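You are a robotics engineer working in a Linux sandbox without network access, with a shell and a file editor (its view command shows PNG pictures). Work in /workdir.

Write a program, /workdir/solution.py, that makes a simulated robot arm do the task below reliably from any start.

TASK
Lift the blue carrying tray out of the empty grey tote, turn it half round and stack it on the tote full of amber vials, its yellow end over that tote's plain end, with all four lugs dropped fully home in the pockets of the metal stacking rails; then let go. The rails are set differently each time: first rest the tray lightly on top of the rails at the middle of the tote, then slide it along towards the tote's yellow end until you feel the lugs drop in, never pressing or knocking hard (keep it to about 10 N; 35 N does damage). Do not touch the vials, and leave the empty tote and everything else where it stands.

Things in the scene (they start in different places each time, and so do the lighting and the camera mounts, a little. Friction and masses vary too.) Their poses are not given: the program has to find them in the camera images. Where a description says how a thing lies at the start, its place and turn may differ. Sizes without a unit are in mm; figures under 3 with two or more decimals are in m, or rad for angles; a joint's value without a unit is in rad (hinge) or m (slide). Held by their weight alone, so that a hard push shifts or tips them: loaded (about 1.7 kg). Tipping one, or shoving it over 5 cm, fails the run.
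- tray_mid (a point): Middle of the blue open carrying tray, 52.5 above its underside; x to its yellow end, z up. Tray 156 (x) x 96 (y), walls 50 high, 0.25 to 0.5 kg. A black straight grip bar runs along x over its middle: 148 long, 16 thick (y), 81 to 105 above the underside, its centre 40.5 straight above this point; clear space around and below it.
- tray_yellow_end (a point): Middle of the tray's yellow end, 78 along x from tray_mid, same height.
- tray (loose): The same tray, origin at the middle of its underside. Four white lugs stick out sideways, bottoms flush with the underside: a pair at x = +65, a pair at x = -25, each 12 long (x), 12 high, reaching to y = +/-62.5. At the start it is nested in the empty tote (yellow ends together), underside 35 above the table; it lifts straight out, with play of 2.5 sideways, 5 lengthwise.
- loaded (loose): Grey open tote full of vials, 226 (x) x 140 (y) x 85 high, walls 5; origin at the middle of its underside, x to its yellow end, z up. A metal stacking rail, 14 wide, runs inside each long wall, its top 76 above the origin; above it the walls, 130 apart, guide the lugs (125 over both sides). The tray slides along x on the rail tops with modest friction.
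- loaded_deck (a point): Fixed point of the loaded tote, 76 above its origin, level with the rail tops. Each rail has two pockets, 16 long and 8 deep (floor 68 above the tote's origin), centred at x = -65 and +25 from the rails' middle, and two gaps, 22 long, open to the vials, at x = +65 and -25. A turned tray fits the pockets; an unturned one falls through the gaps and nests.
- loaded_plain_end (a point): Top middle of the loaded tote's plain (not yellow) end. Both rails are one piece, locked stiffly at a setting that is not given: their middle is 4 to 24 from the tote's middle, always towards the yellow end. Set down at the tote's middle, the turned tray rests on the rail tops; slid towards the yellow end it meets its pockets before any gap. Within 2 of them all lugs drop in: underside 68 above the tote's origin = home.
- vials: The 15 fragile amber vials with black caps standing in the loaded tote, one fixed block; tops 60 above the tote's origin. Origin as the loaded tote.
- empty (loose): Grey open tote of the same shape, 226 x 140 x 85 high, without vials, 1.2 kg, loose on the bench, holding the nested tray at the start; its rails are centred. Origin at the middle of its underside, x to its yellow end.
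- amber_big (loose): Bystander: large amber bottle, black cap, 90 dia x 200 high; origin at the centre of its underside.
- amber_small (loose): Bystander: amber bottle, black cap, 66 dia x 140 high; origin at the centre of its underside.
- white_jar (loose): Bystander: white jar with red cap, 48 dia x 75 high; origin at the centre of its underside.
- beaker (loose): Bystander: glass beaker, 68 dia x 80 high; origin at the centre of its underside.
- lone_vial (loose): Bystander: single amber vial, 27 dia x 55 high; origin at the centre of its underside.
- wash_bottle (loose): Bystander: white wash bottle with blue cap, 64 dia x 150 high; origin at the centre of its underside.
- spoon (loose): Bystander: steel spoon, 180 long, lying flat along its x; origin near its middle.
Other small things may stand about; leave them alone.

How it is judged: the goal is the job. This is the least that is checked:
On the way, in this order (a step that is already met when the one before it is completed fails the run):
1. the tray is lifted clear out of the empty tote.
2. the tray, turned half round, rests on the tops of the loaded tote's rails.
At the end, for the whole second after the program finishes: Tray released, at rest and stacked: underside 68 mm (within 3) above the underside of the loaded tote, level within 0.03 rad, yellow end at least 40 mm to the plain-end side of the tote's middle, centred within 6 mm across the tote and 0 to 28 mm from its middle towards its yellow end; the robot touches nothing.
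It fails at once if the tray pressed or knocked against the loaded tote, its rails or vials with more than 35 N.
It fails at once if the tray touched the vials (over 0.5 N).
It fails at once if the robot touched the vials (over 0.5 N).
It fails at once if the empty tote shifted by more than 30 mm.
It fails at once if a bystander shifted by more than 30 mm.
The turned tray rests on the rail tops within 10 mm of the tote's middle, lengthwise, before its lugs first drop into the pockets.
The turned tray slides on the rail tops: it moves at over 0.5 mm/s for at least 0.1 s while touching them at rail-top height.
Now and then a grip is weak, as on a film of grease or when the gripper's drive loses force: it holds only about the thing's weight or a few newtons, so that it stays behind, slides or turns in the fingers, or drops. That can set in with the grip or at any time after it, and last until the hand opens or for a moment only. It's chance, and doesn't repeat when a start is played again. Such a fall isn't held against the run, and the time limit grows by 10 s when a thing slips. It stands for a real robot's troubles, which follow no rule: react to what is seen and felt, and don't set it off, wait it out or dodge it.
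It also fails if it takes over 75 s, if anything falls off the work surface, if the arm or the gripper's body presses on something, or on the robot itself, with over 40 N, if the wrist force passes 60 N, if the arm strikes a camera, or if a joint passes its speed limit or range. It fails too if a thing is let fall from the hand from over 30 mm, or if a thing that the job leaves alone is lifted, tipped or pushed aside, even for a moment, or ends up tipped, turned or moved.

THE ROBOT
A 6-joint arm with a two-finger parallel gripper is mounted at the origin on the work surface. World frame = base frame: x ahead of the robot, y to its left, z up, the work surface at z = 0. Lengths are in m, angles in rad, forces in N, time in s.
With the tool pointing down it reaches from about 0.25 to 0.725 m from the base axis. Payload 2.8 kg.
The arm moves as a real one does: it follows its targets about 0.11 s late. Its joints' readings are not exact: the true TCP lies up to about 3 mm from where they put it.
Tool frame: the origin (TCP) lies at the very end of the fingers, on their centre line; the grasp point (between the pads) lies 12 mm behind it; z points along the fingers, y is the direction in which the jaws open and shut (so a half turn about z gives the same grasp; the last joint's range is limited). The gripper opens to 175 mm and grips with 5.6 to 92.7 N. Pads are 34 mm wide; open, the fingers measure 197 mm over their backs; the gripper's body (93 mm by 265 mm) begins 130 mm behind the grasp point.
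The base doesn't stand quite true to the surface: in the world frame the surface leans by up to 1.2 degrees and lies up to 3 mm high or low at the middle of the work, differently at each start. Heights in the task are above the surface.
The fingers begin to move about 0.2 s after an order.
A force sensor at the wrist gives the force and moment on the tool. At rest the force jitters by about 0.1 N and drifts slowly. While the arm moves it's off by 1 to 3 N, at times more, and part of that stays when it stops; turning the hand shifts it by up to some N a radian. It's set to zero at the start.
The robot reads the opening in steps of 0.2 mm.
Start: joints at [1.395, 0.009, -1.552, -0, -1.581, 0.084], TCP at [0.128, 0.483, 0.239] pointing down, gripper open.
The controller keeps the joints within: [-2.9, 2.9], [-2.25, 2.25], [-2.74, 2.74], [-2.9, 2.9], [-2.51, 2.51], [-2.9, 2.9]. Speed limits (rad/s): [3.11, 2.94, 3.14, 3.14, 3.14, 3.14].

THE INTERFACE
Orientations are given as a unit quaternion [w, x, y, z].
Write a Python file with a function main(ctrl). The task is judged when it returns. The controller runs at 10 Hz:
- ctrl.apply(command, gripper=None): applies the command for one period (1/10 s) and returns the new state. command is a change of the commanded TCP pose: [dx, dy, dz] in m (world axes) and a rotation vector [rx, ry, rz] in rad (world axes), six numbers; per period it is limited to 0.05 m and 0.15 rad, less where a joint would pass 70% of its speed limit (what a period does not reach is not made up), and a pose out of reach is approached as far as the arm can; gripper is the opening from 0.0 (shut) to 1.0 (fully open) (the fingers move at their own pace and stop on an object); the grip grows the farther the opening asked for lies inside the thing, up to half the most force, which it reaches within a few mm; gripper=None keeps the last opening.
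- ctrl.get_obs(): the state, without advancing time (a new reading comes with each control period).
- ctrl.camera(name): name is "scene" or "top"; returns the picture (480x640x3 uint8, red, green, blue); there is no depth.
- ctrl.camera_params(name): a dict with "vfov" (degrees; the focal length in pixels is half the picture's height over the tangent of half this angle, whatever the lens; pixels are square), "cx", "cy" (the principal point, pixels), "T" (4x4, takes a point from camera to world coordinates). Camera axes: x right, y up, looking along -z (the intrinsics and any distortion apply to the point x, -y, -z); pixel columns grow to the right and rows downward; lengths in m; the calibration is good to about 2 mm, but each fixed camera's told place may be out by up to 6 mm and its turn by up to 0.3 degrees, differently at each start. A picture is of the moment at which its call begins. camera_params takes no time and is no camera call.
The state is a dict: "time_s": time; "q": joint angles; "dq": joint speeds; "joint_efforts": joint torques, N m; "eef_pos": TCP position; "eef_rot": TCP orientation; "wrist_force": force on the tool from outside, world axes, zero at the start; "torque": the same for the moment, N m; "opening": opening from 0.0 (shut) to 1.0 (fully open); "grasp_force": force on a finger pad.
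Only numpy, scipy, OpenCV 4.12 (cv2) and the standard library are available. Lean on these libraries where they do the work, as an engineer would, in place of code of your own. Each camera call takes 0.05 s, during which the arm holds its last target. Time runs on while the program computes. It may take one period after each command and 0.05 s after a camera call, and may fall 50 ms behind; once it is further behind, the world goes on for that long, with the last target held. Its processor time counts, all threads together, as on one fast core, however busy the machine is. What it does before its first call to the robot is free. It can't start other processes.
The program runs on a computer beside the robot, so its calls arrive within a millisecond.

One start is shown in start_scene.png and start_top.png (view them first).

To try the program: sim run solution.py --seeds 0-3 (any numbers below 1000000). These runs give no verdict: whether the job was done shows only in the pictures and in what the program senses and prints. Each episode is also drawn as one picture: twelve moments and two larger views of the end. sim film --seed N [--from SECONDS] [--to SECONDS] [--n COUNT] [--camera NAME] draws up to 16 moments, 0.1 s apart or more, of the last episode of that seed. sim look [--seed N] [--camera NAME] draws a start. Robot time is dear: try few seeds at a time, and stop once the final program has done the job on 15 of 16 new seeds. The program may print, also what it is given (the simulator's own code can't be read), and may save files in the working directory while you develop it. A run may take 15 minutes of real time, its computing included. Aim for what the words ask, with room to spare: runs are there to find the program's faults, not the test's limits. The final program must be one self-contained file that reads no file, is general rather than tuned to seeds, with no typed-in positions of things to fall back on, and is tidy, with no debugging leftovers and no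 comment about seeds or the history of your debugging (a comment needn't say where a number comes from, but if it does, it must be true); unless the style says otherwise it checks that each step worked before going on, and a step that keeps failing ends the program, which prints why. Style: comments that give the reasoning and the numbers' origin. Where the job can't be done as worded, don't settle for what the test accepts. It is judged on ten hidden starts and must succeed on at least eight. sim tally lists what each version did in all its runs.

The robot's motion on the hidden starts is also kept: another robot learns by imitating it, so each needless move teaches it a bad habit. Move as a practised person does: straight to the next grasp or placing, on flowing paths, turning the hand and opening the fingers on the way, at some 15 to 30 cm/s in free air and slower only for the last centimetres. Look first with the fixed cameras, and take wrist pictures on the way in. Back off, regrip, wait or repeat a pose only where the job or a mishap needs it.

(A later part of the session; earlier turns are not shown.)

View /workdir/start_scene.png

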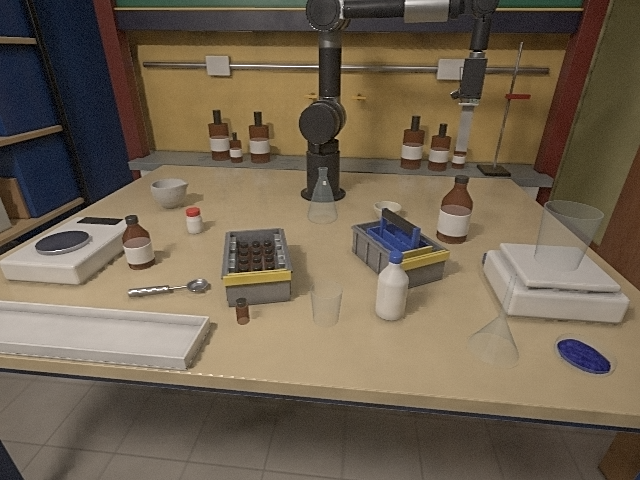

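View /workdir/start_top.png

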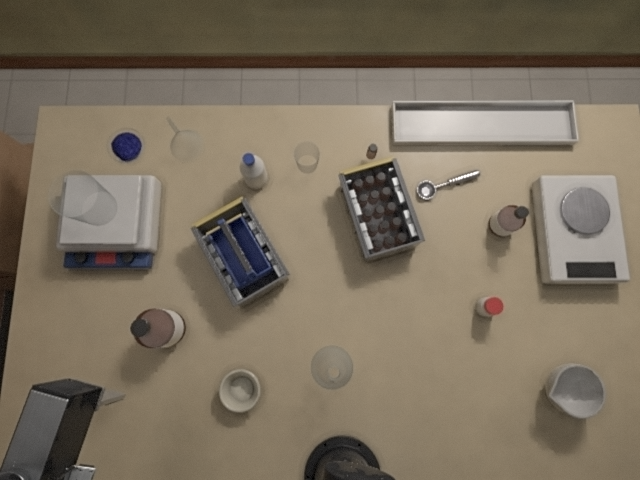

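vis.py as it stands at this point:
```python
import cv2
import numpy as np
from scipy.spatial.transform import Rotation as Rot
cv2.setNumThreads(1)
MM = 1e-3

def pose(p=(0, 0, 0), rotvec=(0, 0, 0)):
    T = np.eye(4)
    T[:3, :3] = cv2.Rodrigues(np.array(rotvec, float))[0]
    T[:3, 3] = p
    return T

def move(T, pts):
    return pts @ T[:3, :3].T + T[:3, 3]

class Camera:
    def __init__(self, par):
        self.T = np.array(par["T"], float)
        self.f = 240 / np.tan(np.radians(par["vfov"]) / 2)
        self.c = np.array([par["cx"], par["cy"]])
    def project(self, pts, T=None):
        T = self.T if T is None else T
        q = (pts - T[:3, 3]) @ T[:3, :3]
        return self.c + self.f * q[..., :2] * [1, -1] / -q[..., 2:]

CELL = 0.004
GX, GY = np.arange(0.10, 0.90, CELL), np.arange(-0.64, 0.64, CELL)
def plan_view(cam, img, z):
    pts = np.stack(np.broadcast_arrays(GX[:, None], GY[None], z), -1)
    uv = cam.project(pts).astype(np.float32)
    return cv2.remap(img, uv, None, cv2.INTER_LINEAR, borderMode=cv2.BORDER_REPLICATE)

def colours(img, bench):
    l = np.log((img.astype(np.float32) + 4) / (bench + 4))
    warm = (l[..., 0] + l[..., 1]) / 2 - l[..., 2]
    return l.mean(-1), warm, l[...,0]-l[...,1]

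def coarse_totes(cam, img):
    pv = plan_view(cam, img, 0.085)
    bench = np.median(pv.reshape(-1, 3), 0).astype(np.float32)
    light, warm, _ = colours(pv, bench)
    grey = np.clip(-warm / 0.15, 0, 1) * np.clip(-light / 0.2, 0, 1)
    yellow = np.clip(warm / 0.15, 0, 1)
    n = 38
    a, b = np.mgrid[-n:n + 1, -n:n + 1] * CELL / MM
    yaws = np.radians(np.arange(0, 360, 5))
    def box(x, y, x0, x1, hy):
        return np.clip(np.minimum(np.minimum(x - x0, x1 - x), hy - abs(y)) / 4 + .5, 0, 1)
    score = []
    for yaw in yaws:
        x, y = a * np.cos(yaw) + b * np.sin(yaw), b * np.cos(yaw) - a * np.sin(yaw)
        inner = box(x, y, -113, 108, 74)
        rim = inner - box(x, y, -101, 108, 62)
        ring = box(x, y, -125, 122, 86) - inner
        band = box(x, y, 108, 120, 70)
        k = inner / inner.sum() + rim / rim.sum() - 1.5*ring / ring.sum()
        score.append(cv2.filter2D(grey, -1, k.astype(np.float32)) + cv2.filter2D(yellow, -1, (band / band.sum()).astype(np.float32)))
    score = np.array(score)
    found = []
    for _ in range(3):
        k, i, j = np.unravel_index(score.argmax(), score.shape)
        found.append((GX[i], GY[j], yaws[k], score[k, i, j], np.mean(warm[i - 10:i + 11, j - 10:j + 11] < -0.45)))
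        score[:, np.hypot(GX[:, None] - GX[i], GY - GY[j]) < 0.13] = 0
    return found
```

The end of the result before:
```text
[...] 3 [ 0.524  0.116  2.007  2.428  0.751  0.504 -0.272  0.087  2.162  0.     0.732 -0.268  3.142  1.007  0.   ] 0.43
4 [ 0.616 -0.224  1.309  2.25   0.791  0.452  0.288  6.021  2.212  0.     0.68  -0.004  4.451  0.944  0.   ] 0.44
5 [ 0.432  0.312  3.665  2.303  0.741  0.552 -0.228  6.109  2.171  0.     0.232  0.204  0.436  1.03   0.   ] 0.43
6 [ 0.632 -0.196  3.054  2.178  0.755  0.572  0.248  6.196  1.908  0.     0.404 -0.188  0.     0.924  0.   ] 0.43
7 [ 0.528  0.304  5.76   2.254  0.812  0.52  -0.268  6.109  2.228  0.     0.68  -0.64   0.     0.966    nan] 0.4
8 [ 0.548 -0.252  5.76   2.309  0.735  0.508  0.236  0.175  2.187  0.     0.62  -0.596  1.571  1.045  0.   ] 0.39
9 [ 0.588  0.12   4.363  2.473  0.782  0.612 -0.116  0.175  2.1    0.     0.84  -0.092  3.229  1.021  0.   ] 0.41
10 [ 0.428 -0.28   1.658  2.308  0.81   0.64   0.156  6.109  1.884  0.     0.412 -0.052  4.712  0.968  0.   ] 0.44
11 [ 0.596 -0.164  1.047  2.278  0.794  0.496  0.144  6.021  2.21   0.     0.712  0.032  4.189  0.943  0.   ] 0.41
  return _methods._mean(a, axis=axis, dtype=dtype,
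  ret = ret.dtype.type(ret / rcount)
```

```bash
cd /workdir; cat >> vis.py <<'E'

class Shape:
    def __init__(self, boxes, edges):
        b = np.array(boxes, float) * MM
        self.lo, self.hi = b[:, 0::2], b[:, 1::2]
        mids, halves, ids = [], [], []
        for k, (a, b) in enumerate(np.array(edges, float) * MM):
            n = max(1, round(np.linalg.norm(b - a) / 0.016))
            for i in range(n):
                mids.append(a + (b - a) * (i + 0.5) / n); halves.append((b - a) / (2 * n)); ids.append(k)
        self.mid, self.half, self.ids = np.array(mids), np.array(halves), np.array(ids)
        self.edges=edges

    def hides(self, T, eye, pts):
        inv = np.linalg.inv(T)
        p = move(inv, pts)[:, None]
        d = move(inv, eye) - p
        d = d / np.linalg.norm(d, axis=-1, keepdims=True) + 1e-12
        a, b = (self.lo - p) / d, (self.hi - p) / d
        enter, leave = np.minimum(a, b).max(-1), np.maximum(a, b).min(-1)
        return (leave > np.maximum(enter, 0) + 0.0003).any(1)

def mirror(items):
    out=[]
    for it in items:
        out.append(it)
        if len(it)==6: out.append((it[0],it[1],-it[3],-it[2],it[4],it[5]))
        else: out.append(tuple((x,-y,z) for x,y,z in it))
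    return out

TOTE = Shape(
    mirror([(-113,113,65,70,0,85),(-113,113,70,74,81,85)])+[(-113,-108,-70,70,0,85),(108,113,-70,70,0,85),(113,115,-70,70,65,85),(-113,113,-70,70,0,60)],
    mirror([((-108,74,85),(108,74,85)),((-104,65,85),(104,65,85)),((-108,70,0),(108,70,0)),((-113,70,4),(-113,70,76)),((113,70,4),(113,70,60))])
    +[((-113,-66,85),(-113,66,85)),((-108,-60,85),(-108,60,85)),((108,-60,85),(108,60,85)),((115,-66,85),(115,66,85)),((115,-66,65),(115,66,65)),((-113,-66,0),(-113,66,0)),((113,-66,0),(113,66,0))])
TRAY = Shape(
    mirror([(-78,78,45,48,0,50)])+[(-78,-75,-48,48,0,50),(75,78,-48,48,0,50),(-78,78,-48,48,0,3),(-74,74,-8,8,81,105),(-78,-70,-9,9,0,105),(70,78,-9,9,0,105)],
    mirror([((-74,48,50),(74,48,50)),((-66,8,105),(66,8,105)),((-66,8,81),(66,8,81))])+[((78,-44,50),(78,44,50)),((-78,-44,50),(-78,44,50))])

def profiles(cam, Tc, img, shape, T, solids, reach):
    mid, half = move(T, shape.mid), shape.half @ T[:3, :3].T
    seen = np.ones(len(mid), bool)
    for s, Ts in solids:
        seen &= ~s.hides(Ts, Tc[:3, 3], np.vstack([mid - .8*half, mid + .8*half])).reshape(2, -1).any(0)
    uv = cam.project(mid, Tc)
    along = cam.project(mid + half, Tc) - uv
    length = np.linalg.norm(along, axis=1)
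    idx = np.flatnonzero(seen & (length > 0.8))
    uv, along = uv[idx], along[idx]
    normal = along[:, ::-1] * [-1, 1] / length[idx, None]
    off = np.arange(-reach - .5, reach + .51, 0.25)
    grid = uv[:, None, None] + np.linspace(-.8, .8, 5)[:, None, None] * along[:, None, None] + off[:, None] * normal[:, None, None]
    prof = cv2.remap(img, grid.reshape(-1, len(off), 2).astype(np.float32), None, cv2.INTER_CUBIC).reshape(len(idx), 5, len(off), 3).mean(1)
    grad = np.linalg.norm(prof[:, 4:] - prof[:, :-4], axis=-1)
    return idx, uv, normal, off[2:-2], grad, prof[:,2:-2]

def match(uv, normal, off, grad, centre, width):
    peak = np.zeros_like(grad, bool)
    peak[:, 1:-1] = (grad[:, 1:-1] >= grad[:, :-2]) & (grad[:, 1:-1] > grad[:, 2:])
    score = np.sqrt(grad) * peak * np.exp(-0.5 * ((off - centre[:, None]) / width) ** 2)
    k = score.argmax(1).clip(1, len(off) - 2); r = np.arange(len(k))
    a, b, c = grad[r, k - 1], grad[r, k], grad[r, k + 1]
    d = off[k] + 0.25 * np.clip(0.5 * (a - c) / np.minimum(a - 2 * b + c, -1e-6), -.5, .5)
    w = np.clip((b - 6) / 25, 0, 1) * (score[r, k] > 0) * (abs(d - centre) < 2.5 * width)
    return d, w

def best_shift(uv, normal, off, grad, reach):
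    s = np.arange(-reach, reach + .1, 0.5)
    turn = np.radians(np.arange(-4, 4.1, 1))
    arm = uv - uv.mean(0)
    basis = np.c_[normal, arm[:, 0] * normal[:, 1] - arm[:, 1] * normal[:, 0]]
    cand = np.stack(np.meshgrid(s, s, turn), -1).reshape(-1, 3)
    d = cand @ basis.T
    k = np.rint((d - off[0]) * 4).astype(int).clip(0, len(off) - 1)
    return d[np.sqrt(grad)[np.arange(len(uv)), k].sum(1).argmax()]

def fit(cams, imgs, layout, x0, sigma, schedule, log=None):
    x = np.array(x0, float); sigma=np.array(sigma)
    for search, width in schedule:
        Tcs, bodies, others = layout(x)
        obs = []
        for c, (cam, img) in enumerate(zip(cams, imgs)):
            for b, (shape, T) in enumerate(bodies):
                idx, uv, normal, off, grad, prof = profiles(cam, Tcs[c], img, shape, T, bodies + others, 3 + 2*search)
                centre = best_shift(uv, normal, off, grad, search) if search else np.zeros(len(idx))
                d, w = match(uv, normal, off, grad, centre, width)
                obs.append((c, b, shape.mid[idx], normal, (uv * normal).sum(1) + d, w, idx, uv+normal*d[:,None]))
        def residual(x):
            Tcs, bodies, _ = layout(x)
            return np.concatenate([(cams[c].project(move(bodies[b][1], p), Tcs[c]) * n).sum(1) - t for c, b, p, n, t, *_ in obs])
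        w0 = np.concatenate([o[5] for o in obs])
        r0 = residual(x)
        J = np.stack([(residual(x + e) - r0) / 1e-5 for e in np.eye(len(x)) * 1e-5], 1)
        step = np.zeros(len(x))
        for scale in (4, 2, 1, .5, .4, .4):
            w = w0 / (1 + ((r0 + J @ step) / scale) ** 2) / 0.6 ** 2
            H = J.T @ (J * w[:, None]) + np.diag(sigma ** -2.)
            step = -np.linalg.solve(H, J.T @ (w * r0) + (x - x0) / sigma ** 2)
        x = x + step
    r = residual(x)
    if log is not None: log.update(obs=obs, r=r, cov=np.linalg.inv(H))
    return x, np.mean((abs(r) < 0.6) & (w0 > 0))

def survey(cams, imgs, log=None):
    f = coarse_totes(cams[0], imgs[0])[:2]
    f.sort(key=lambda t: t[4])
    def layout(x):
        bench = pose((0.5, 0, x[0]), (x[1], x[2], 0)) @ pose((-0.5, 0, 0))
        L = bench @ pose((x[3], x[4], 0), (0, 0, x[5]))
        E = bench @ pose((x[6], x[7], 0), (0, 0, x[8]))
        Y = E @ pose((x[9], x[10], .035), (0, 0, x[11]))
        return [c.T @ pose(e[:3], e[3:]) for c, e in zip(cams, x[12:].reshape(2, 6))], [(TOTE, L), (TOTE, E), (TRAY, Y)], []
    x0 = np.r_[0, 0, 0, f[0][:3], f[1][:3], np.zeros(15)]
    sig = np.r_[.002, .01, .01, [.05, .05, .3] * 2, .002, .001, .005, ([.003] * 3 + [.0025] * 3) * 2]
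    x, q = fit(cams, imgs, layout, x0, sig, [(5, 1), (2, 1), (0, .8), (0, .6)], log)
    return x, q, layout
E
cat > t2.py <<'E'
from vis import *
import pickle,time,sys
np.set_printoptions(precision=1,suppress=True,linewidth=220)
res={};tiles=[];stat={}
for s in range(12):
    d=pickle.load(open(f'data/s{s}.pkl','rb')); cams=[Camera(d[n+'_p']) for n in ('top','scene')]
    imgs=[d[n][0].astype(np.float32) for n in ('top','scene')]
    t=time.time();log={};x,q,lay=survey(cams,imgs,log); print(s,round(q,2),x[:3]*1e3,x[9:12]*1e3,x[12:]*1e3,round(time.time()-t,2))
    Tc,bod,_=lay(x); res[s]=(Tc,[b[1] for b in bod])
    row=[];i=0
    for c in (0,1):
      for b in (0,1):
        ctr=cams[c].project(move(bod[b][1],np.array([0,0,.06])),Tc[c]).astype(int); K=4;h=60
        im=cv2.resize((255*(imgs[c][ctr[1]-h:ctr[1]+h,ctr[0]-h:ctr[0]+h]/255)**.7).astype(np.uint8),None,fx=K,fy=K,interpolation=cv2.INTER_CUBIC)
        for o in log['obs']:
            if o[0]!=c: continue
            for p,m,w in zip(cams[c].project(move(bod[o[1]][1],o[2]),Tc[c]),o[7],o[5]):
                cv2.circle(im,tuple(np.rint((p-ctr+h+.5)*K-.5).astype(int)),1,(255,0,0),-1)
                if w>0: cv2.circle(im,tuple(np.rint((m-ctr+h+.5)*K-.5).astype(int)),1,(0,255,0),-1)
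        row.append(im)
    tiles.append(np.hstack(row))
print(np.sqrt(np.diag(log['cov']))*1e3)
pickle.dump(res,open('res.pkl','wb'))
cv2.imwrite('z.png',np.vstack([tiles[i] for i in (0,3,6,9)])[...,::-1])
E
python3 t2.py 2>&1 | grep -v -i warn
```

View /workdir/z.png

```text
  return _methods._mean(a, axis=axis, dtype=dtype,
  ret = ret.dtype.type(ret / rcount)
0 0.77 [ 1.1  5.1 -5.7] [5.2 0.1 2.4] [ 0.4  1.5  4.4 -0.   1.3 -0.9  0.4 -6.1 -3.7 -4.7  1.2 -1.6] 0.55
1 0.76 [-2.1  1.7  4.1] [ 1.6 -2.6  0.8] [ 2.3  1.5  3.2  1.9 -2.1  1.6  2.5  1.4  0.2  1.5 -3.1 -0.4] 0.56
2 0.69 [-1.6 14.  15.7] [-1.1  0.7  0. ] [ 0.3 -5.9 -1.1 -4.  -1.4 -0.7 -1.1  2.8  7.8  1.9  1.6  0.5] 0.55
3 0.85 [ -2.3   4.8 -28. ] [ 1.6 -1.2 -0.4] [-1.5  0.2  2.9 -1.1  0.6  1.  -1.6  1.9  1.3  2.1  0.1  0.1] 0.53
4 0.76 [ 0.5  6.6 -1.3] [ 3.9 -2.4 -0.1] [-0.5  3.2  4.7  3.2  0.3  0.6 -0.3 -4.8 -4.6 -2.5 -0.3 -0.3] 0.57
5 0.76 [-1.7 15.8  4.5] [-0.6  0.4 -0.7] [ 1.1  0.7  4.5  0.6  0.2  1.8  1.  -1.   0.2 -0.4 -1.7 -2.5] 0.54
6 0.71 [ 1.2  5.3 -0.6] [-1.9 -0.4  0.7] [-2.5 -1.5 -5.5 -2.2  2.6  0.9 -2.5  2.6  1.5  0.7  1.1 -1.1] 0.57
7 0.79 [ -0.5  17.2 -11.2] [-0.6 -0.2 -1.3] [-1.4 -0.6  3.  -0.3  0.2 -0.6 -1.4 -2.1  0.3 -0.4  1.7  0.1] 0.53
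8 0.77 [-0.9  1.1 -4.5] [ 3.5  3.  -1.2] [-1.9  2.   2.1  2.5  0.2 -1.6 -1.5  0.3 -2.   1.2  2.3  1.8] 0.55
9 0.78 [-1.  -6.8 -1.6] [-0.6  1.3 -0.1] [-1.1 -0.7  4.6  0.7  0.   0.5 -1.3 -2.4  0.6 -0.3 -0.   1.3] 0.54
10 0.69 [ 0.1  9.1 -2.6] [ 1.2 -2.1 -0.9] [-1.   0.8  0.4  0.8  0.9  0.3 -1.  -0.3 -1.   0.2  0.7 -0.6] 0.55
11 0.79 [ -2.3  -1.4 -14.7] [ 2.4 -0.1  0.8] [ 0.1  1.9  4.8  1.6 -1.7 -0.8  0.2  0.3 -0.7  1.4  0.2  1.8] 0.57
[1.6 2.6 2.9 2.7 2.8 3.3 2.7 2.8 3.5 0.8 0.4 4.2 2.5 2.5 2.  2.  2.  2.1 2.5 2.2 2.4 2.  2.  2.2]
```

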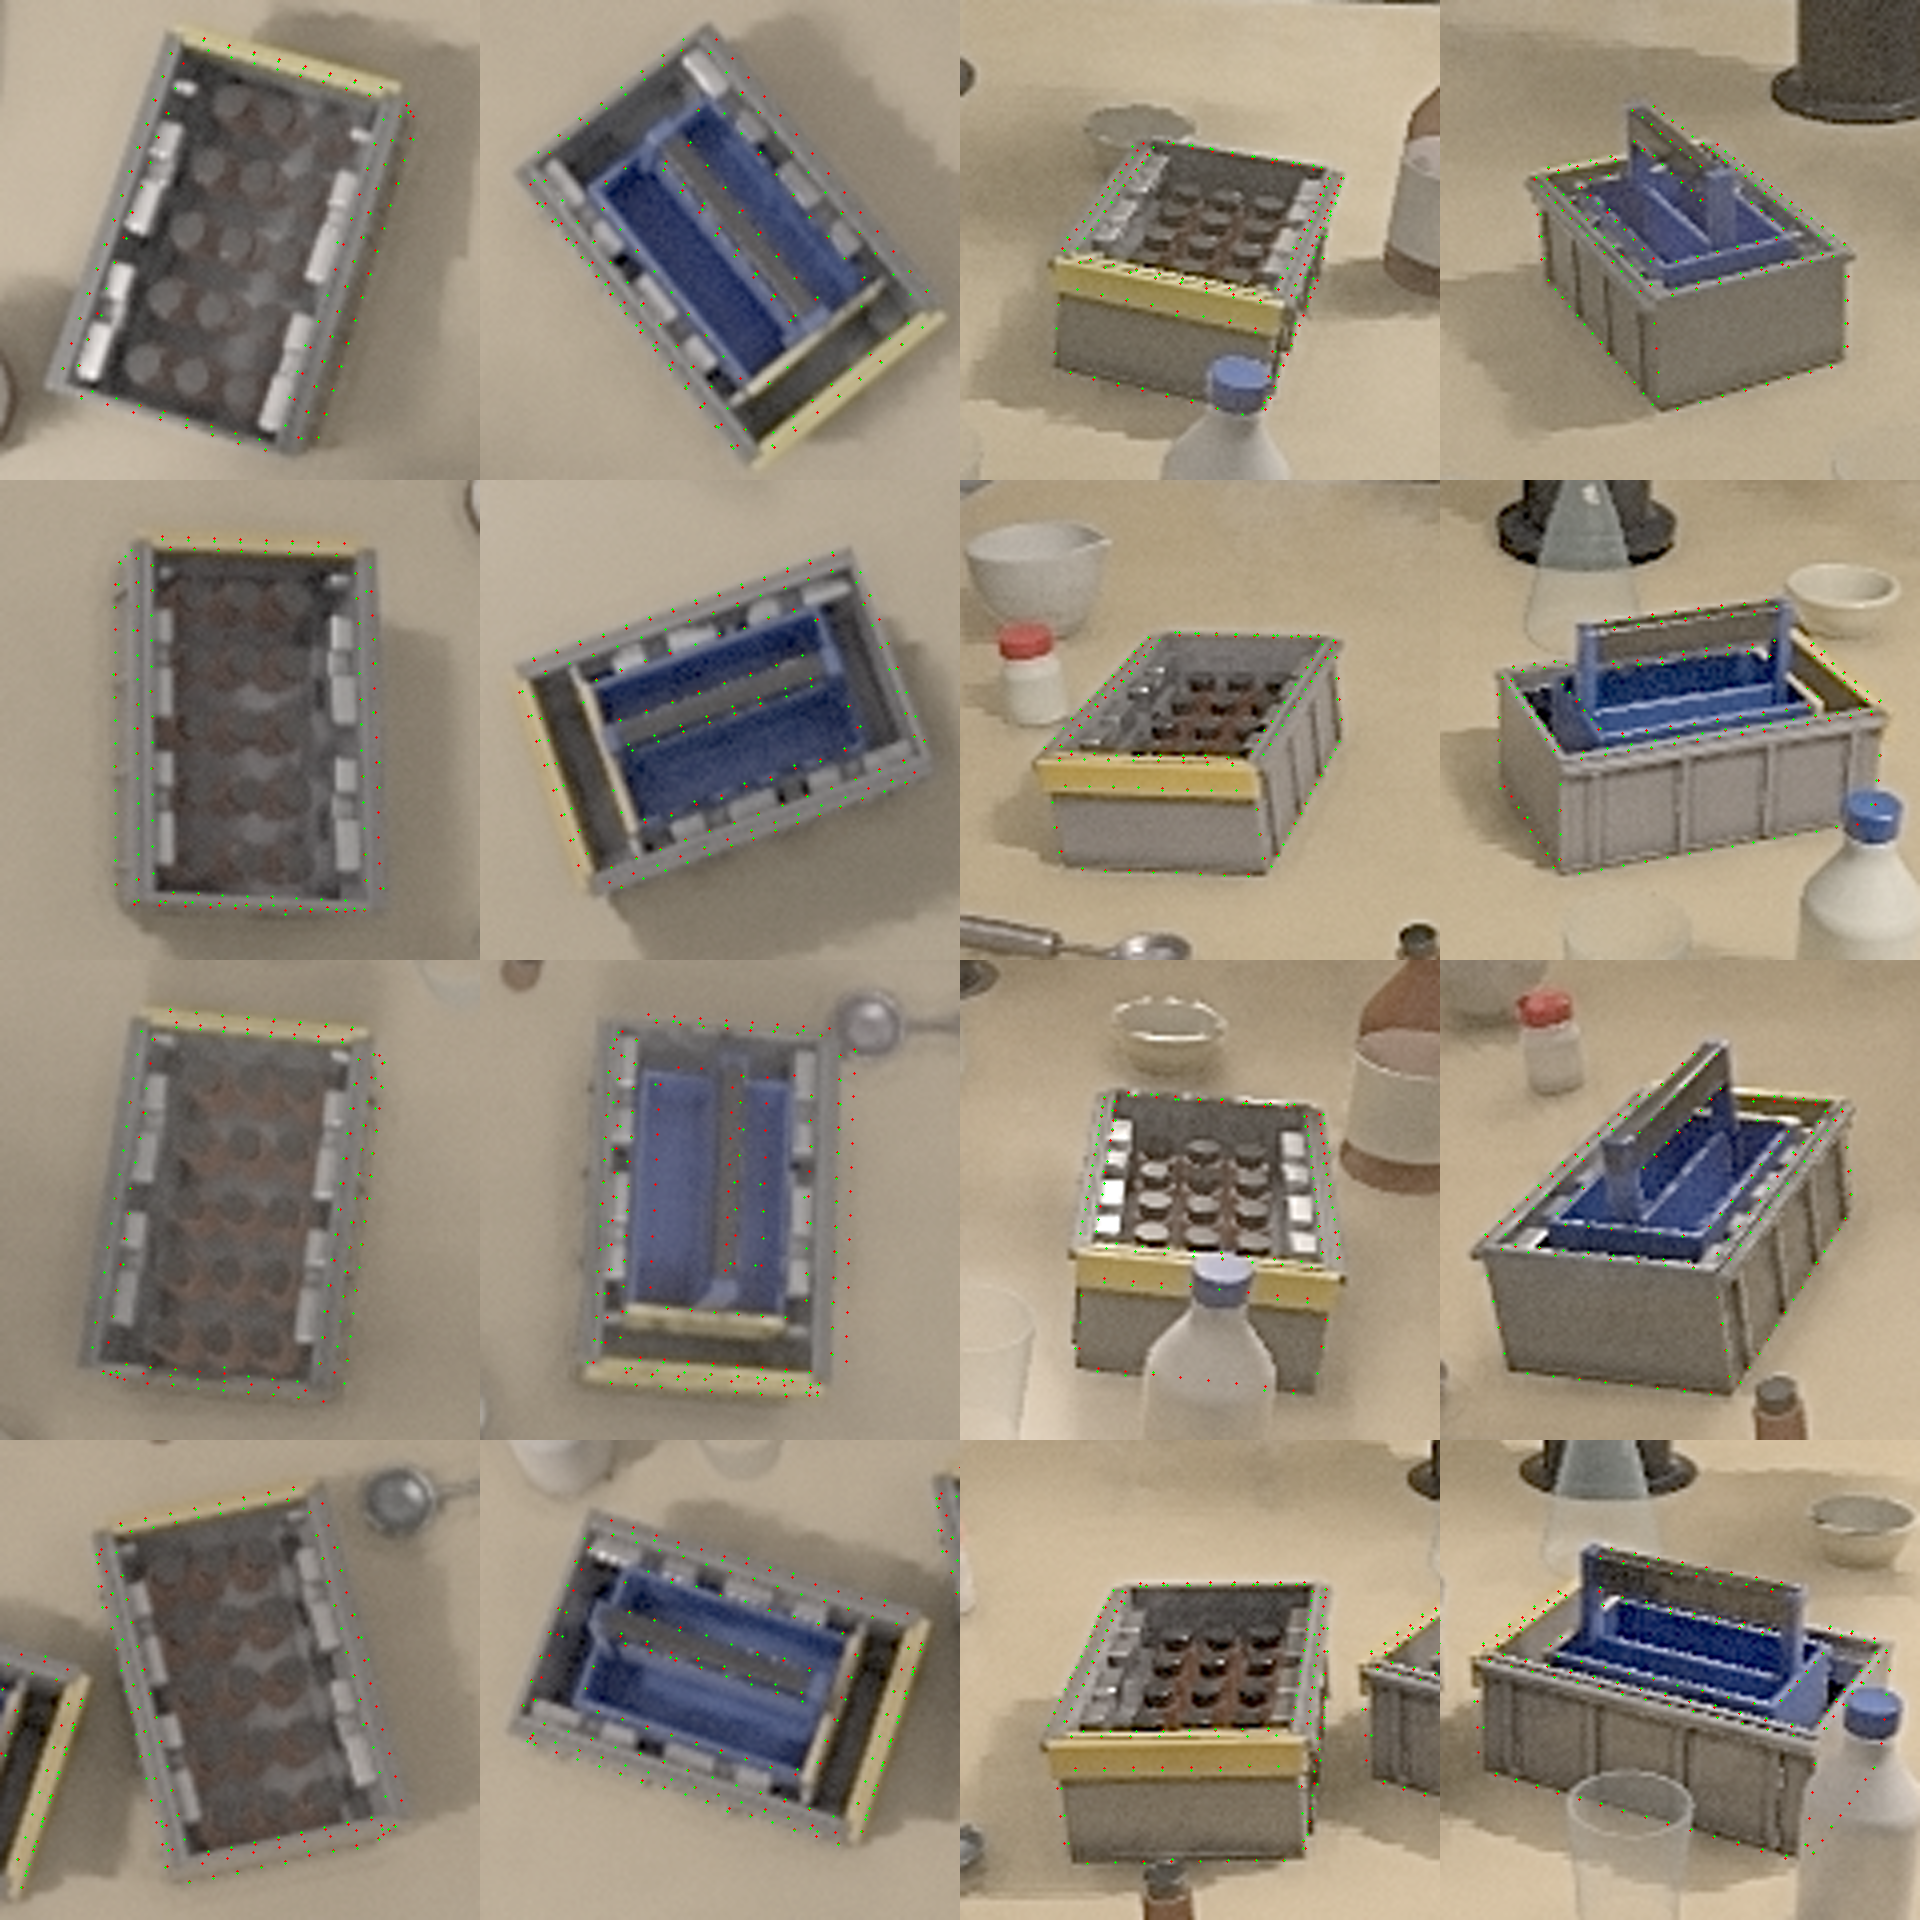

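```bash
cd /workdir; python3 - <<'E'
s=open('vis.py').read()
s=s[:s.index('class Shape')].replace("import numpy as np","import numpy as np\nfrom scipy import sparse, ndimage\nfrom scipy.sparse.linalg import splu")
s=s.replace("for _ in range(3):","for _ in range(2):")
open('vis.py','w').write(s)
E
cat >> vis.py <<'E'

def boxes(single, paired=()):
    rows = list(single) + list(paired) + [(a, b, -d, -c, e, f) for a, b, c, d, e, f in paired]
    return np.array(rows, float).reshape(-1, 3, 2) * MM

G=dict(lip=74,lipz0=80,lipz1=84,band=115,bandy=70,bandz0=65,bandin=108,bandz1=85.3,rib=72,rib1=30,rib2=90,ribw=2,rail0=-100,railz=64,
  tw=45,post0=68,post1=78,posty=9,postz=105,div=1.5,divz=48,ty0=75,ty1=79.5,tyy=48,tyz0=30,tyz1=50.3,floor=3)
def models(G):
    globals().update({'_'+k:v for k,v in G.items()})
    tote=lambda extra,pe:boxes([(-113,-108,-65,65,0,85),(108,113,-65,65,0,85),(_bandin,_band,-_bandy,_bandy,_bandz0,_bandz1)]+extra,
      [(-113,113,65,70,0,85),(-113,113,70,_lip,_lipz0,_lipz1)]+[(x-_ribw,x+_ribw,70,_rib,0,_lipz0) for x in (-_rib2,-_rib1,_rib1,_rib2)]+pe)
    tray=boxes([(-78,-_tw-30,-_tw,_tw,0,50),(_tw+30,78,-_tw,_tw,0,50),(-78,78,-_tw,_tw,0,_floor),(-74,74,-8,8,81,105),(-_post1,-_post0,-_posty,_posty,45,_postz),(_post0,_post1,-_posty,_posty,45,_postz),
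       (-75,75,-_div,_div,0,_divz),(_ty0,_ty1,-_tyy,_tyy,_tyz0,_tyz1)],[(-78,78,_tw,48,0,50),(59,71,48,62.5,0,12),(-31,-19,48,62.5,0,12)])
    return tote([(-108,108,-65,65,0,45)],[(-80,65,51,65,_railz,76)]),tote([(-108,108,-65,65,0,5)],[(_rail0,-36,51,65,_railz,76),(-14,54,51,65,_railz,76)]),tray
LOADED,EMPTY,TRAY=models(G)

SS = 3
CORNERS = np.array(list(np.ndindex(2, 2, 2)))
def corners(shape):
    return shape[:, np.arange(3), CORNERS]

def render(cam, Tc, bodies, origin, size):
    w, h = size * SS
    rx = (((np.arange(w) + .5) / SS - .5 + origin[0] - cam.c[0]) / cam.f).astype(np.float32)
    ry = (-((np.arange(h) + .5) / SS - .5 + origin[1] - cam.c[1]) / cam.f).astype(np.float32)
    depth = np.full((h, w), 9, np.float32)
    face = np.zeros((h, w), np.int32)
    for b, (shape, T) in enumerate(bodies):
        rel = (np.linalg.inv(T) @ Tc).astype(np.float32)
        uv = (cam.project(move(T, corners(shape)), Tc) - origin + .5) * SS
        lo, hi = np.floor(uv.min(1)).clip(0, (w, h)).astype(int), np.ceil(uv.max(1)).clip(0, (w, h)).astype(int)
        for k, box in enumerate((shape - rel[:3, 3:]).astype(np.float32)):
            rows, cols = slice(lo[k, 1], hi[k, 1]), slice(lo[k, 0], hi[k, 0])
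            near, far = [], []
            for axis in range(3):
                inv = 1 / (rel[axis, 0] * rx[cols] + (rel[axis, 1] * ry[rows, None] - rel[axis, 2] + np.float32(1e-7)))
                t0, t1 = box[axis, 0] * inv, box[axis, 1] * inv
                near.append(np.minimum(t0, t1)); far.append(np.maximum(t0, t1))
            t = np.maximum(np.maximum(near[0], near[1]), near[2])
            hit = (t < np.minimum(np.minimum(far[0], far[1]), far[2])) & (t < depth[rows, cols] - 1e-5)
            t = t[hit]
            depth[rows, cols][hit] = t
            face[rows, cols][hit] = 100 * (b + 1) + 3 * k + np.where(near[2][hit] == t, 2, near[1][hit] == t)
    return depth, face

def blur_matrix(n, sigma):
    return sparse.csr_matrix(ndimage.gaussian_filter1d(np.eye(n), sigma, axis=0, mode="nearest", truncate=2.5))

class View:
    def __init__(self, cam, Tc, img, bodies, hiders, blur, band=5, tile=14):
        self.cam = cam
        uv = np.vstack([cam.project(move(T, corners(s)), Tc).reshape(-1, 2) for s, T in bodies])
        origin = (uv.min(0) - band - 3).astype(int)
        size = (uv.max(0) + band + 4).astype(int) - origin
        w, h = size
        depth, face = render(cam, Tc, bodies + hiders, origin, size)
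        owner = face[1::SS, 1::SS] // 100 - 1
        ours = (owner >= 0) & (owner < len(bodies))
        dist, (i, j) = ndimage.distance_transform_edt(~ours, return_indices=True)
        use = (dist <= band) & ~ndimage.binary_dilation(owner >= len(bodies), iterations=2)
        z = cv2.erode(np.where(ours, depth[1::SS, 1::SS], 9), np.ones((3, 3)))[i, j]
        v, u = np.nonzero(use)
        self.use, self.origin = use, origin
        self.owner = owner[i, j][use]
        rays = np.c_[(u + origin[0] - cam.c[0]) / cam.f, -(v + origin[1] - cam.c[1]) / cam.f, -np.ones(len(u))]
        world = move(Tc, rays * z[use, None])
        self.pts = np.zeros_like(world)
        for b, (_, T) in enumerate(bodies):
            self.pts[self.owner == b] = move(np.linalg.inv(T), world[self.owner == b])
        # coverage
        near = dist <= band + 3
        nv, nu = np.nonzero(near)
        sub = face.reshape(h, SS, w, SS)[nv, :, nu].reshape(len(nv), -1)
        ids, col = np.unique(sub * 10000 + (nv // tile * 100 + nu // tile)[:, None], return_inverse=True)
        cover = sparse.csr_matrix((np.full(sub.size, SS ** -2.), (np.repeat(nv * w + nu, SS * SS), col.ravel())), (h * w, len(ids)))
        s = np.hypot(blur, 0.6)
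        full = sparse.kron(blur_matrix(h, s), sparse.eye(w), "csr") @ (sparse.kron(sparse.eye(h), blur_matrix(w, s), "csr") @ cover)
        at = v * w + u
        self.A, self.Au, self.Av = full[at], (full[at + 1] - full[at - 1]) / 2, (full[at + w] - full[at - w]) / 2
        _, group = np.unique(ids // 10000, return_inverse=True)
        member = sparse.csr_matrix((np.ones(len(ids)), (np.arange(len(ids)), group)))
        self.stiff = sparse.eye(len(ids)) * 1.001 - member @ sparse.diags(1 / np.bincount(group)) @ member.T
        self.img = cv2.GaussianBlur(img, (0, 0), blur)
        self.weight = np.ones(len(at))

    def normal_equations(self, rels, ridge):
        q = np.zeros_like(self.pts)
        for b, rel in enumerate(rels):
            q[self.owner == b] = move(rel, self.pts[self.owner == b])
        uv = self.cam.project(q, np.eye(4))
        seen = np.stack([ndimage.map_coordinates(self.img[..., c], uv.T[::-1], order=1, mode="nearest") for c in range(3)], 1)
        for _ in range(1 + (self.weight.min() == 1)):
            AW = self.A.T.multiply(self.weight).tocsr()
            lu = splu((AW @ self.A + ridge * self.stiff).tocsc())
            colour = lu.solve(AW @ seen)
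            r = seen - self.A @ colour
            self.weight = 1 / (1 + (r * r).sum(1) / 10 ** 2)
        self.r, self.seen, self.colour = r, seen, colour
        gu, gv = self.Au @ colour, self.Av @ colour
        k = self.cam.f / -q[:, 2:]
        g = np.stack([gu * k, -gv * k, (gu * q[:, :1] - gv * q[:, 1:2]) * k / -q[:, 2:]], -1)
        J = np.concatenate([g, np.cross(q[:, None], g)], -1)
        out = []
        for b in range(len(rels)):
            m = self.owner == b
            Jw = (J[m] * self.weight[m, None, None]).reshape(-1, 6)
            out.append((Jw.T @ J[m].reshape(-1, 6), Jw.T @ r[m].ravel()))
        return out

def twist(T):
    return np.r_[T[:3, 3], cv2.Rodrigues(T[:3, :3])[0].ravel()]

def features(img):
    f = cv2.cvtColor(img.astype(np.float32), cv2.COLOR_RGB2YCrCb)
    return f * np.float32([1, 2, 2]) * np.float32(130 / np.median(f[200:320, 120:520, 0]))

def fit(cams, imgs, layout, x0, sigma, schedule, x=None, log=None):
    x = np.array(x0 if x is None else x, float)
    def relative(x):
        Tcs, bodies, _ = layout(x)
        return [[np.linalg.inv(Tc) @ T for _, T in bodies] for Tc in Tcs]
    for blur, ridge, steps in schedule:
        Tcs, bodies, hiders = layout(x)
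        views = [View(cam, Tc, img, bodies, hiders, blur) for cam, Tc, img in zip(cams, Tcs, imgs)]
        base = relative(x)
        nudged = [relative(x + e) for e in np.eye(len(x)) * 1e-4]
        D = [[np.stack([twist(n[c][b] @ np.linalg.inv(base[c][b])) / 1e-4 for n in nudged], 1) for b in range(len(bodies))] for c in range(len(cams))]
        for _ in range(steps):
            H, g = np.diag(sigma ** -2.), (x - x0) / sigma ** 2
            for view, rels, Ds in zip(views, relative(x), D):
                for (Hb, gb), d in zip(view.normal_equations(rels, ridge), Ds):
                    H += d.T @ Hb @ d / NOISE ** 2
                    g += d.T @ gb / NOISE ** 2
            step=1.5*np.linalg.solve(H, g); x = x - step
            if log is not None: log.setdefault('steps',[]).append(np.abs(step).max()*1e3)
    if log is not None: log.update(views=views, cov=np.linalg.inv(H))
    return x
NOISE=40
def make_layout(cams,M):
    def layout(x):
        bench = pose((0.5, 0, x[0]), (x[1], x[2], 0)) @ pose((-0.5, 0, 0))
        L = bench @ pose((x[3], x[4], 0), (0, 0, x[5]))
        E = bench @ pose((x[6], x[7], 0), (0, 0, x[8]))
        Y = E @ pose((x[9], x[10], .035), (0, 0, x[11]))
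        return [c.T @ pose(e[:3], e[3:]) for c, e in zip(cams, x[12:].reshape(2, 6))], list(zip(M,(L,E,Y))), []
    return layout
SIG = np.r_[.002, .01, .01, [.05, .05, .3] * 2, .002, .001, .005, ([.003] * 3 + [.002] * 3) * 2]
def survey(cams, imgs, log=None,M=None):
    f = coarse_totes(cams[0], imgs[0])[:2]
    f.sort(key=lambda t: t[4])
    layout=make_layout(cams,M or (LOADED,EMPTY,TRAY))
    x0 = np.r_[0, 0, 0, f[0][:3], f[1][:3], np.zeros(15)]
    x = fit(cams, [features(i) for i in imgs], layout, x0, SIG, [(1.8, 10, 5), (1, 1, 4), (.6, .5, 4)], log=log)
    return x, x0, layout
E
cat > t2.py <<'E'
import os; os.environ['OPENBLAS_NUM_THREADS']='1'
from vis import *
import pickle,time,sys
np.set_printoptions(precision=1,suppress=True,linewidth=220)
def show(v,ctr,h=60,K=4):
    out=[]
    for val in (v.seen,v.seen-v.r,None):
        im=np.zeros((900,1100,3),np.float32); yy,xx=np.nonzero(v.use)
        if val is None: im[yy+v.origin[1]+100,xx+v.origin[0]+100]=128+4*v.r[:,:1]
        else: im[yy+v.origin[1]+100,xx+v.origin[0]+100]=1.4*cv2.cvtColor((val/[1,2,2]).astype(np.float32)[None],cv2.COLOR_YCrCb2RGB)[0]
        out.append(cv2.resize(im[ctr[1]+100-h:ctr[1]+100+h,ctr[0]+100-h:ctr[0]+100+h].clip(0,255).astype(np.uint8),None,fx=K,fy=K,interpolation=cv2.INTER_CUBIC))
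    return np.vstack(out)
if __name__=='__main__':
  res={};tiles=[]
  for s in range(12):
    d=pickle.load(open(f'data/s{s}.pkl','rb')); cams=[Camera(d[n+'_p']) for n in ('top','scene')]
    imgs=[d[n][0].astype(np.float32) for n in ('top','scene')]
    t=time.time();log={};x,x0,lay=survey(cams,imgs,log); print(s,x[:3]*1e3,x[9:12]*1e3,x[12:]*1e3,round(time.time()-t,2),np.array(log['steps']))
    Tc,bod,_=lay(x); res[s]=(x,x0)
    tiles.append(np.hstack([show(log['views'][c],cams[c].project(move(bod[b][1],np.array([0,0,.06])),Tc[c]).astype(int)) for c in (0,1) for b in (0,1)]))
    cv2.imwrite(f'pics/fit{s}.png',tiles[-1][...,::-1])
  print(np.sqrt(np.diag(log['cov']))*1e3)
  pickle.dump(res,open('res.pkl','wb'))
E
python3 t2.py 2>&1 | grep -v -i warn
```

View /workdir/pics/fit6.png

```text
0 [ 2.  11.8 -4.3] [ 0.1 -0.2  0. ] [ 0.3 -1.7 -0.6 -0.6  0.3 -0.7 -0.  -3.9 -0.4 -1.3  0.9 -0.6] 1.05 [15.5  9.5  4.6  2.7  1.6  1.5  1.5  1.3  1.7  1.3  2.2  2.9  2.6]
1 [ 0.4  0.7 19.9] [-1.6  0.  -0.4] [ 2.2  3.3 -3.8  1.7 -0.8  0.8  2.8  3.4 -2.5  0.7 -1.8 -0.6] 1.03 [6.7 4.3 2.  1.3 1.7 4.  2.9 1.8 1.1 1.7 1.2 0.6 0.3]
2 [ 0.9 16.5  7.5] [-0.1  1.   0.7] [-0.4 -1.7 -4.5 -0.7 -0.2 -0.2 -0.6  2.2  1.6  0.7  0.7 -0.1] 1.07 [11.3  6.   3.   1.6  1.4  1.5  1.1  1.   0.8  2.5  1.5  0.9  0.6]
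3 [-1.   4.3 -4. ] [-1.1  0.7 -0.5] [-0.9  0.5 -0.4  0.4  0.6  0.3 -1.   2.5  0.6  1.5  0.2 -0.3] 1.0 [14.7  8.5  4.3  2.1  1.2  2.2  1.9  1.5  1.1  1.2  1.1  0.9  0.7]
4 [0.9 5.1 5.9] [-0.9  0.8 -1.5] [-0.1 -0.4 -0.5 -0.3 -0.   0.6 -0.1 -1.5 -0.4 -1.  -0.5 -0.2] 1.03 [5.  2.2 1.2 0.8 0.8 1.2 0.6 0.4 0.4 1.  0.5 0.3 0.2]
5 [-1.3 14.1  5.2] [ 2.1 -0.  -1. ] [ 1.7  1.   2.9 -0.   0.8  1.3  1.7 -0.3 -0.1 -0.4 -1.3 -2.5] 1.16 [15.7 12.5  8.4  5.   2.7  1.4  0.9  1.3  1.6  1.5  1.5  1.2  0.5]
6 [0.9 0.7 6.4] [ 0.2 -0.6 -1. ] [-0.1  0.7 -2.5  0.3 -0.2 -0.3  0.1  0.8 -1.  -0.2  0.2  0.3] 1.02 [11.9  8.2  5.   3.1  1.8  1.7  1.2  0.8  0.5  0.9  0.9  0.7  0.5]
7 [ 1.  14.8  1.9] [-0.6 -0.3  1.1] [-0.9  1.  -1.5  0.3  0.1 -0.9 -0.9 -0.3 -1.7 -0.4  1.4  0.1] 1.15 [9.6 5.4 2.8 1.9 1.6 1.6 0.9 0.7 0.6 1.  0.5 0.4 0.4]
8 [ 0.5 -3.  10.6] [-0.7 -0.4  1.2] [-1.8  2.9 -2.9  1.5  0.4  0.  -1.   2.4 -3.   0.5  0.2  0.6] 1.04 [10.1  6.8  4.5  2.9  1.9  1.1  1.   0.9  0.8  1.4  0.8  0.6  0.6]
9 [-0.5  4.6  7.2] [ 0.4 -0.4 -0.5] [ 0.3 -2.1  1.3 -0.6 -0.1  0.4 -0.2 -0.7  2.3 -0.  -0.2 -0.3] 1.05 [9.  4.8 2.4 1.1 0.5 1.5 1.  0.6 0.4 1.  0.7 0.6 0.5]
10 [ 1.3 13.4 18.4] [-0.6  0.7  0.2] [-1.6  2.  -3.   1.   0.3 -0.8 -1.4  1.  -2.5 -0.4  1.4  0.3] 1.06 [14.8 11.2  6.7  3.2  1.5  1.6  1.4  1.2  1.   2.7  1.9  1.3  0.9]
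11 [  1.2 -10.6   3.1] [-2.3  0.2 -0.8] [ 0.9  2.9 -3.9  1.6 -0.3 -0.2  1.2  2.2 -3.   0.8 -0.4  0.3] 1.05 [8.6 4.7 3.6 2.8 2.2 1.8 2.1 1.4 0.7 1.  0.9 0.7 0.5]
[1.5 2.  2.3 2.5 2.6 2.7 2.5 2.5 2.4 0.3 0.2 3.1 2.4 2.3 1.8 1.7 1.7 1.7 2.4 2.  2.3 1.7 1.6 1.8]
```

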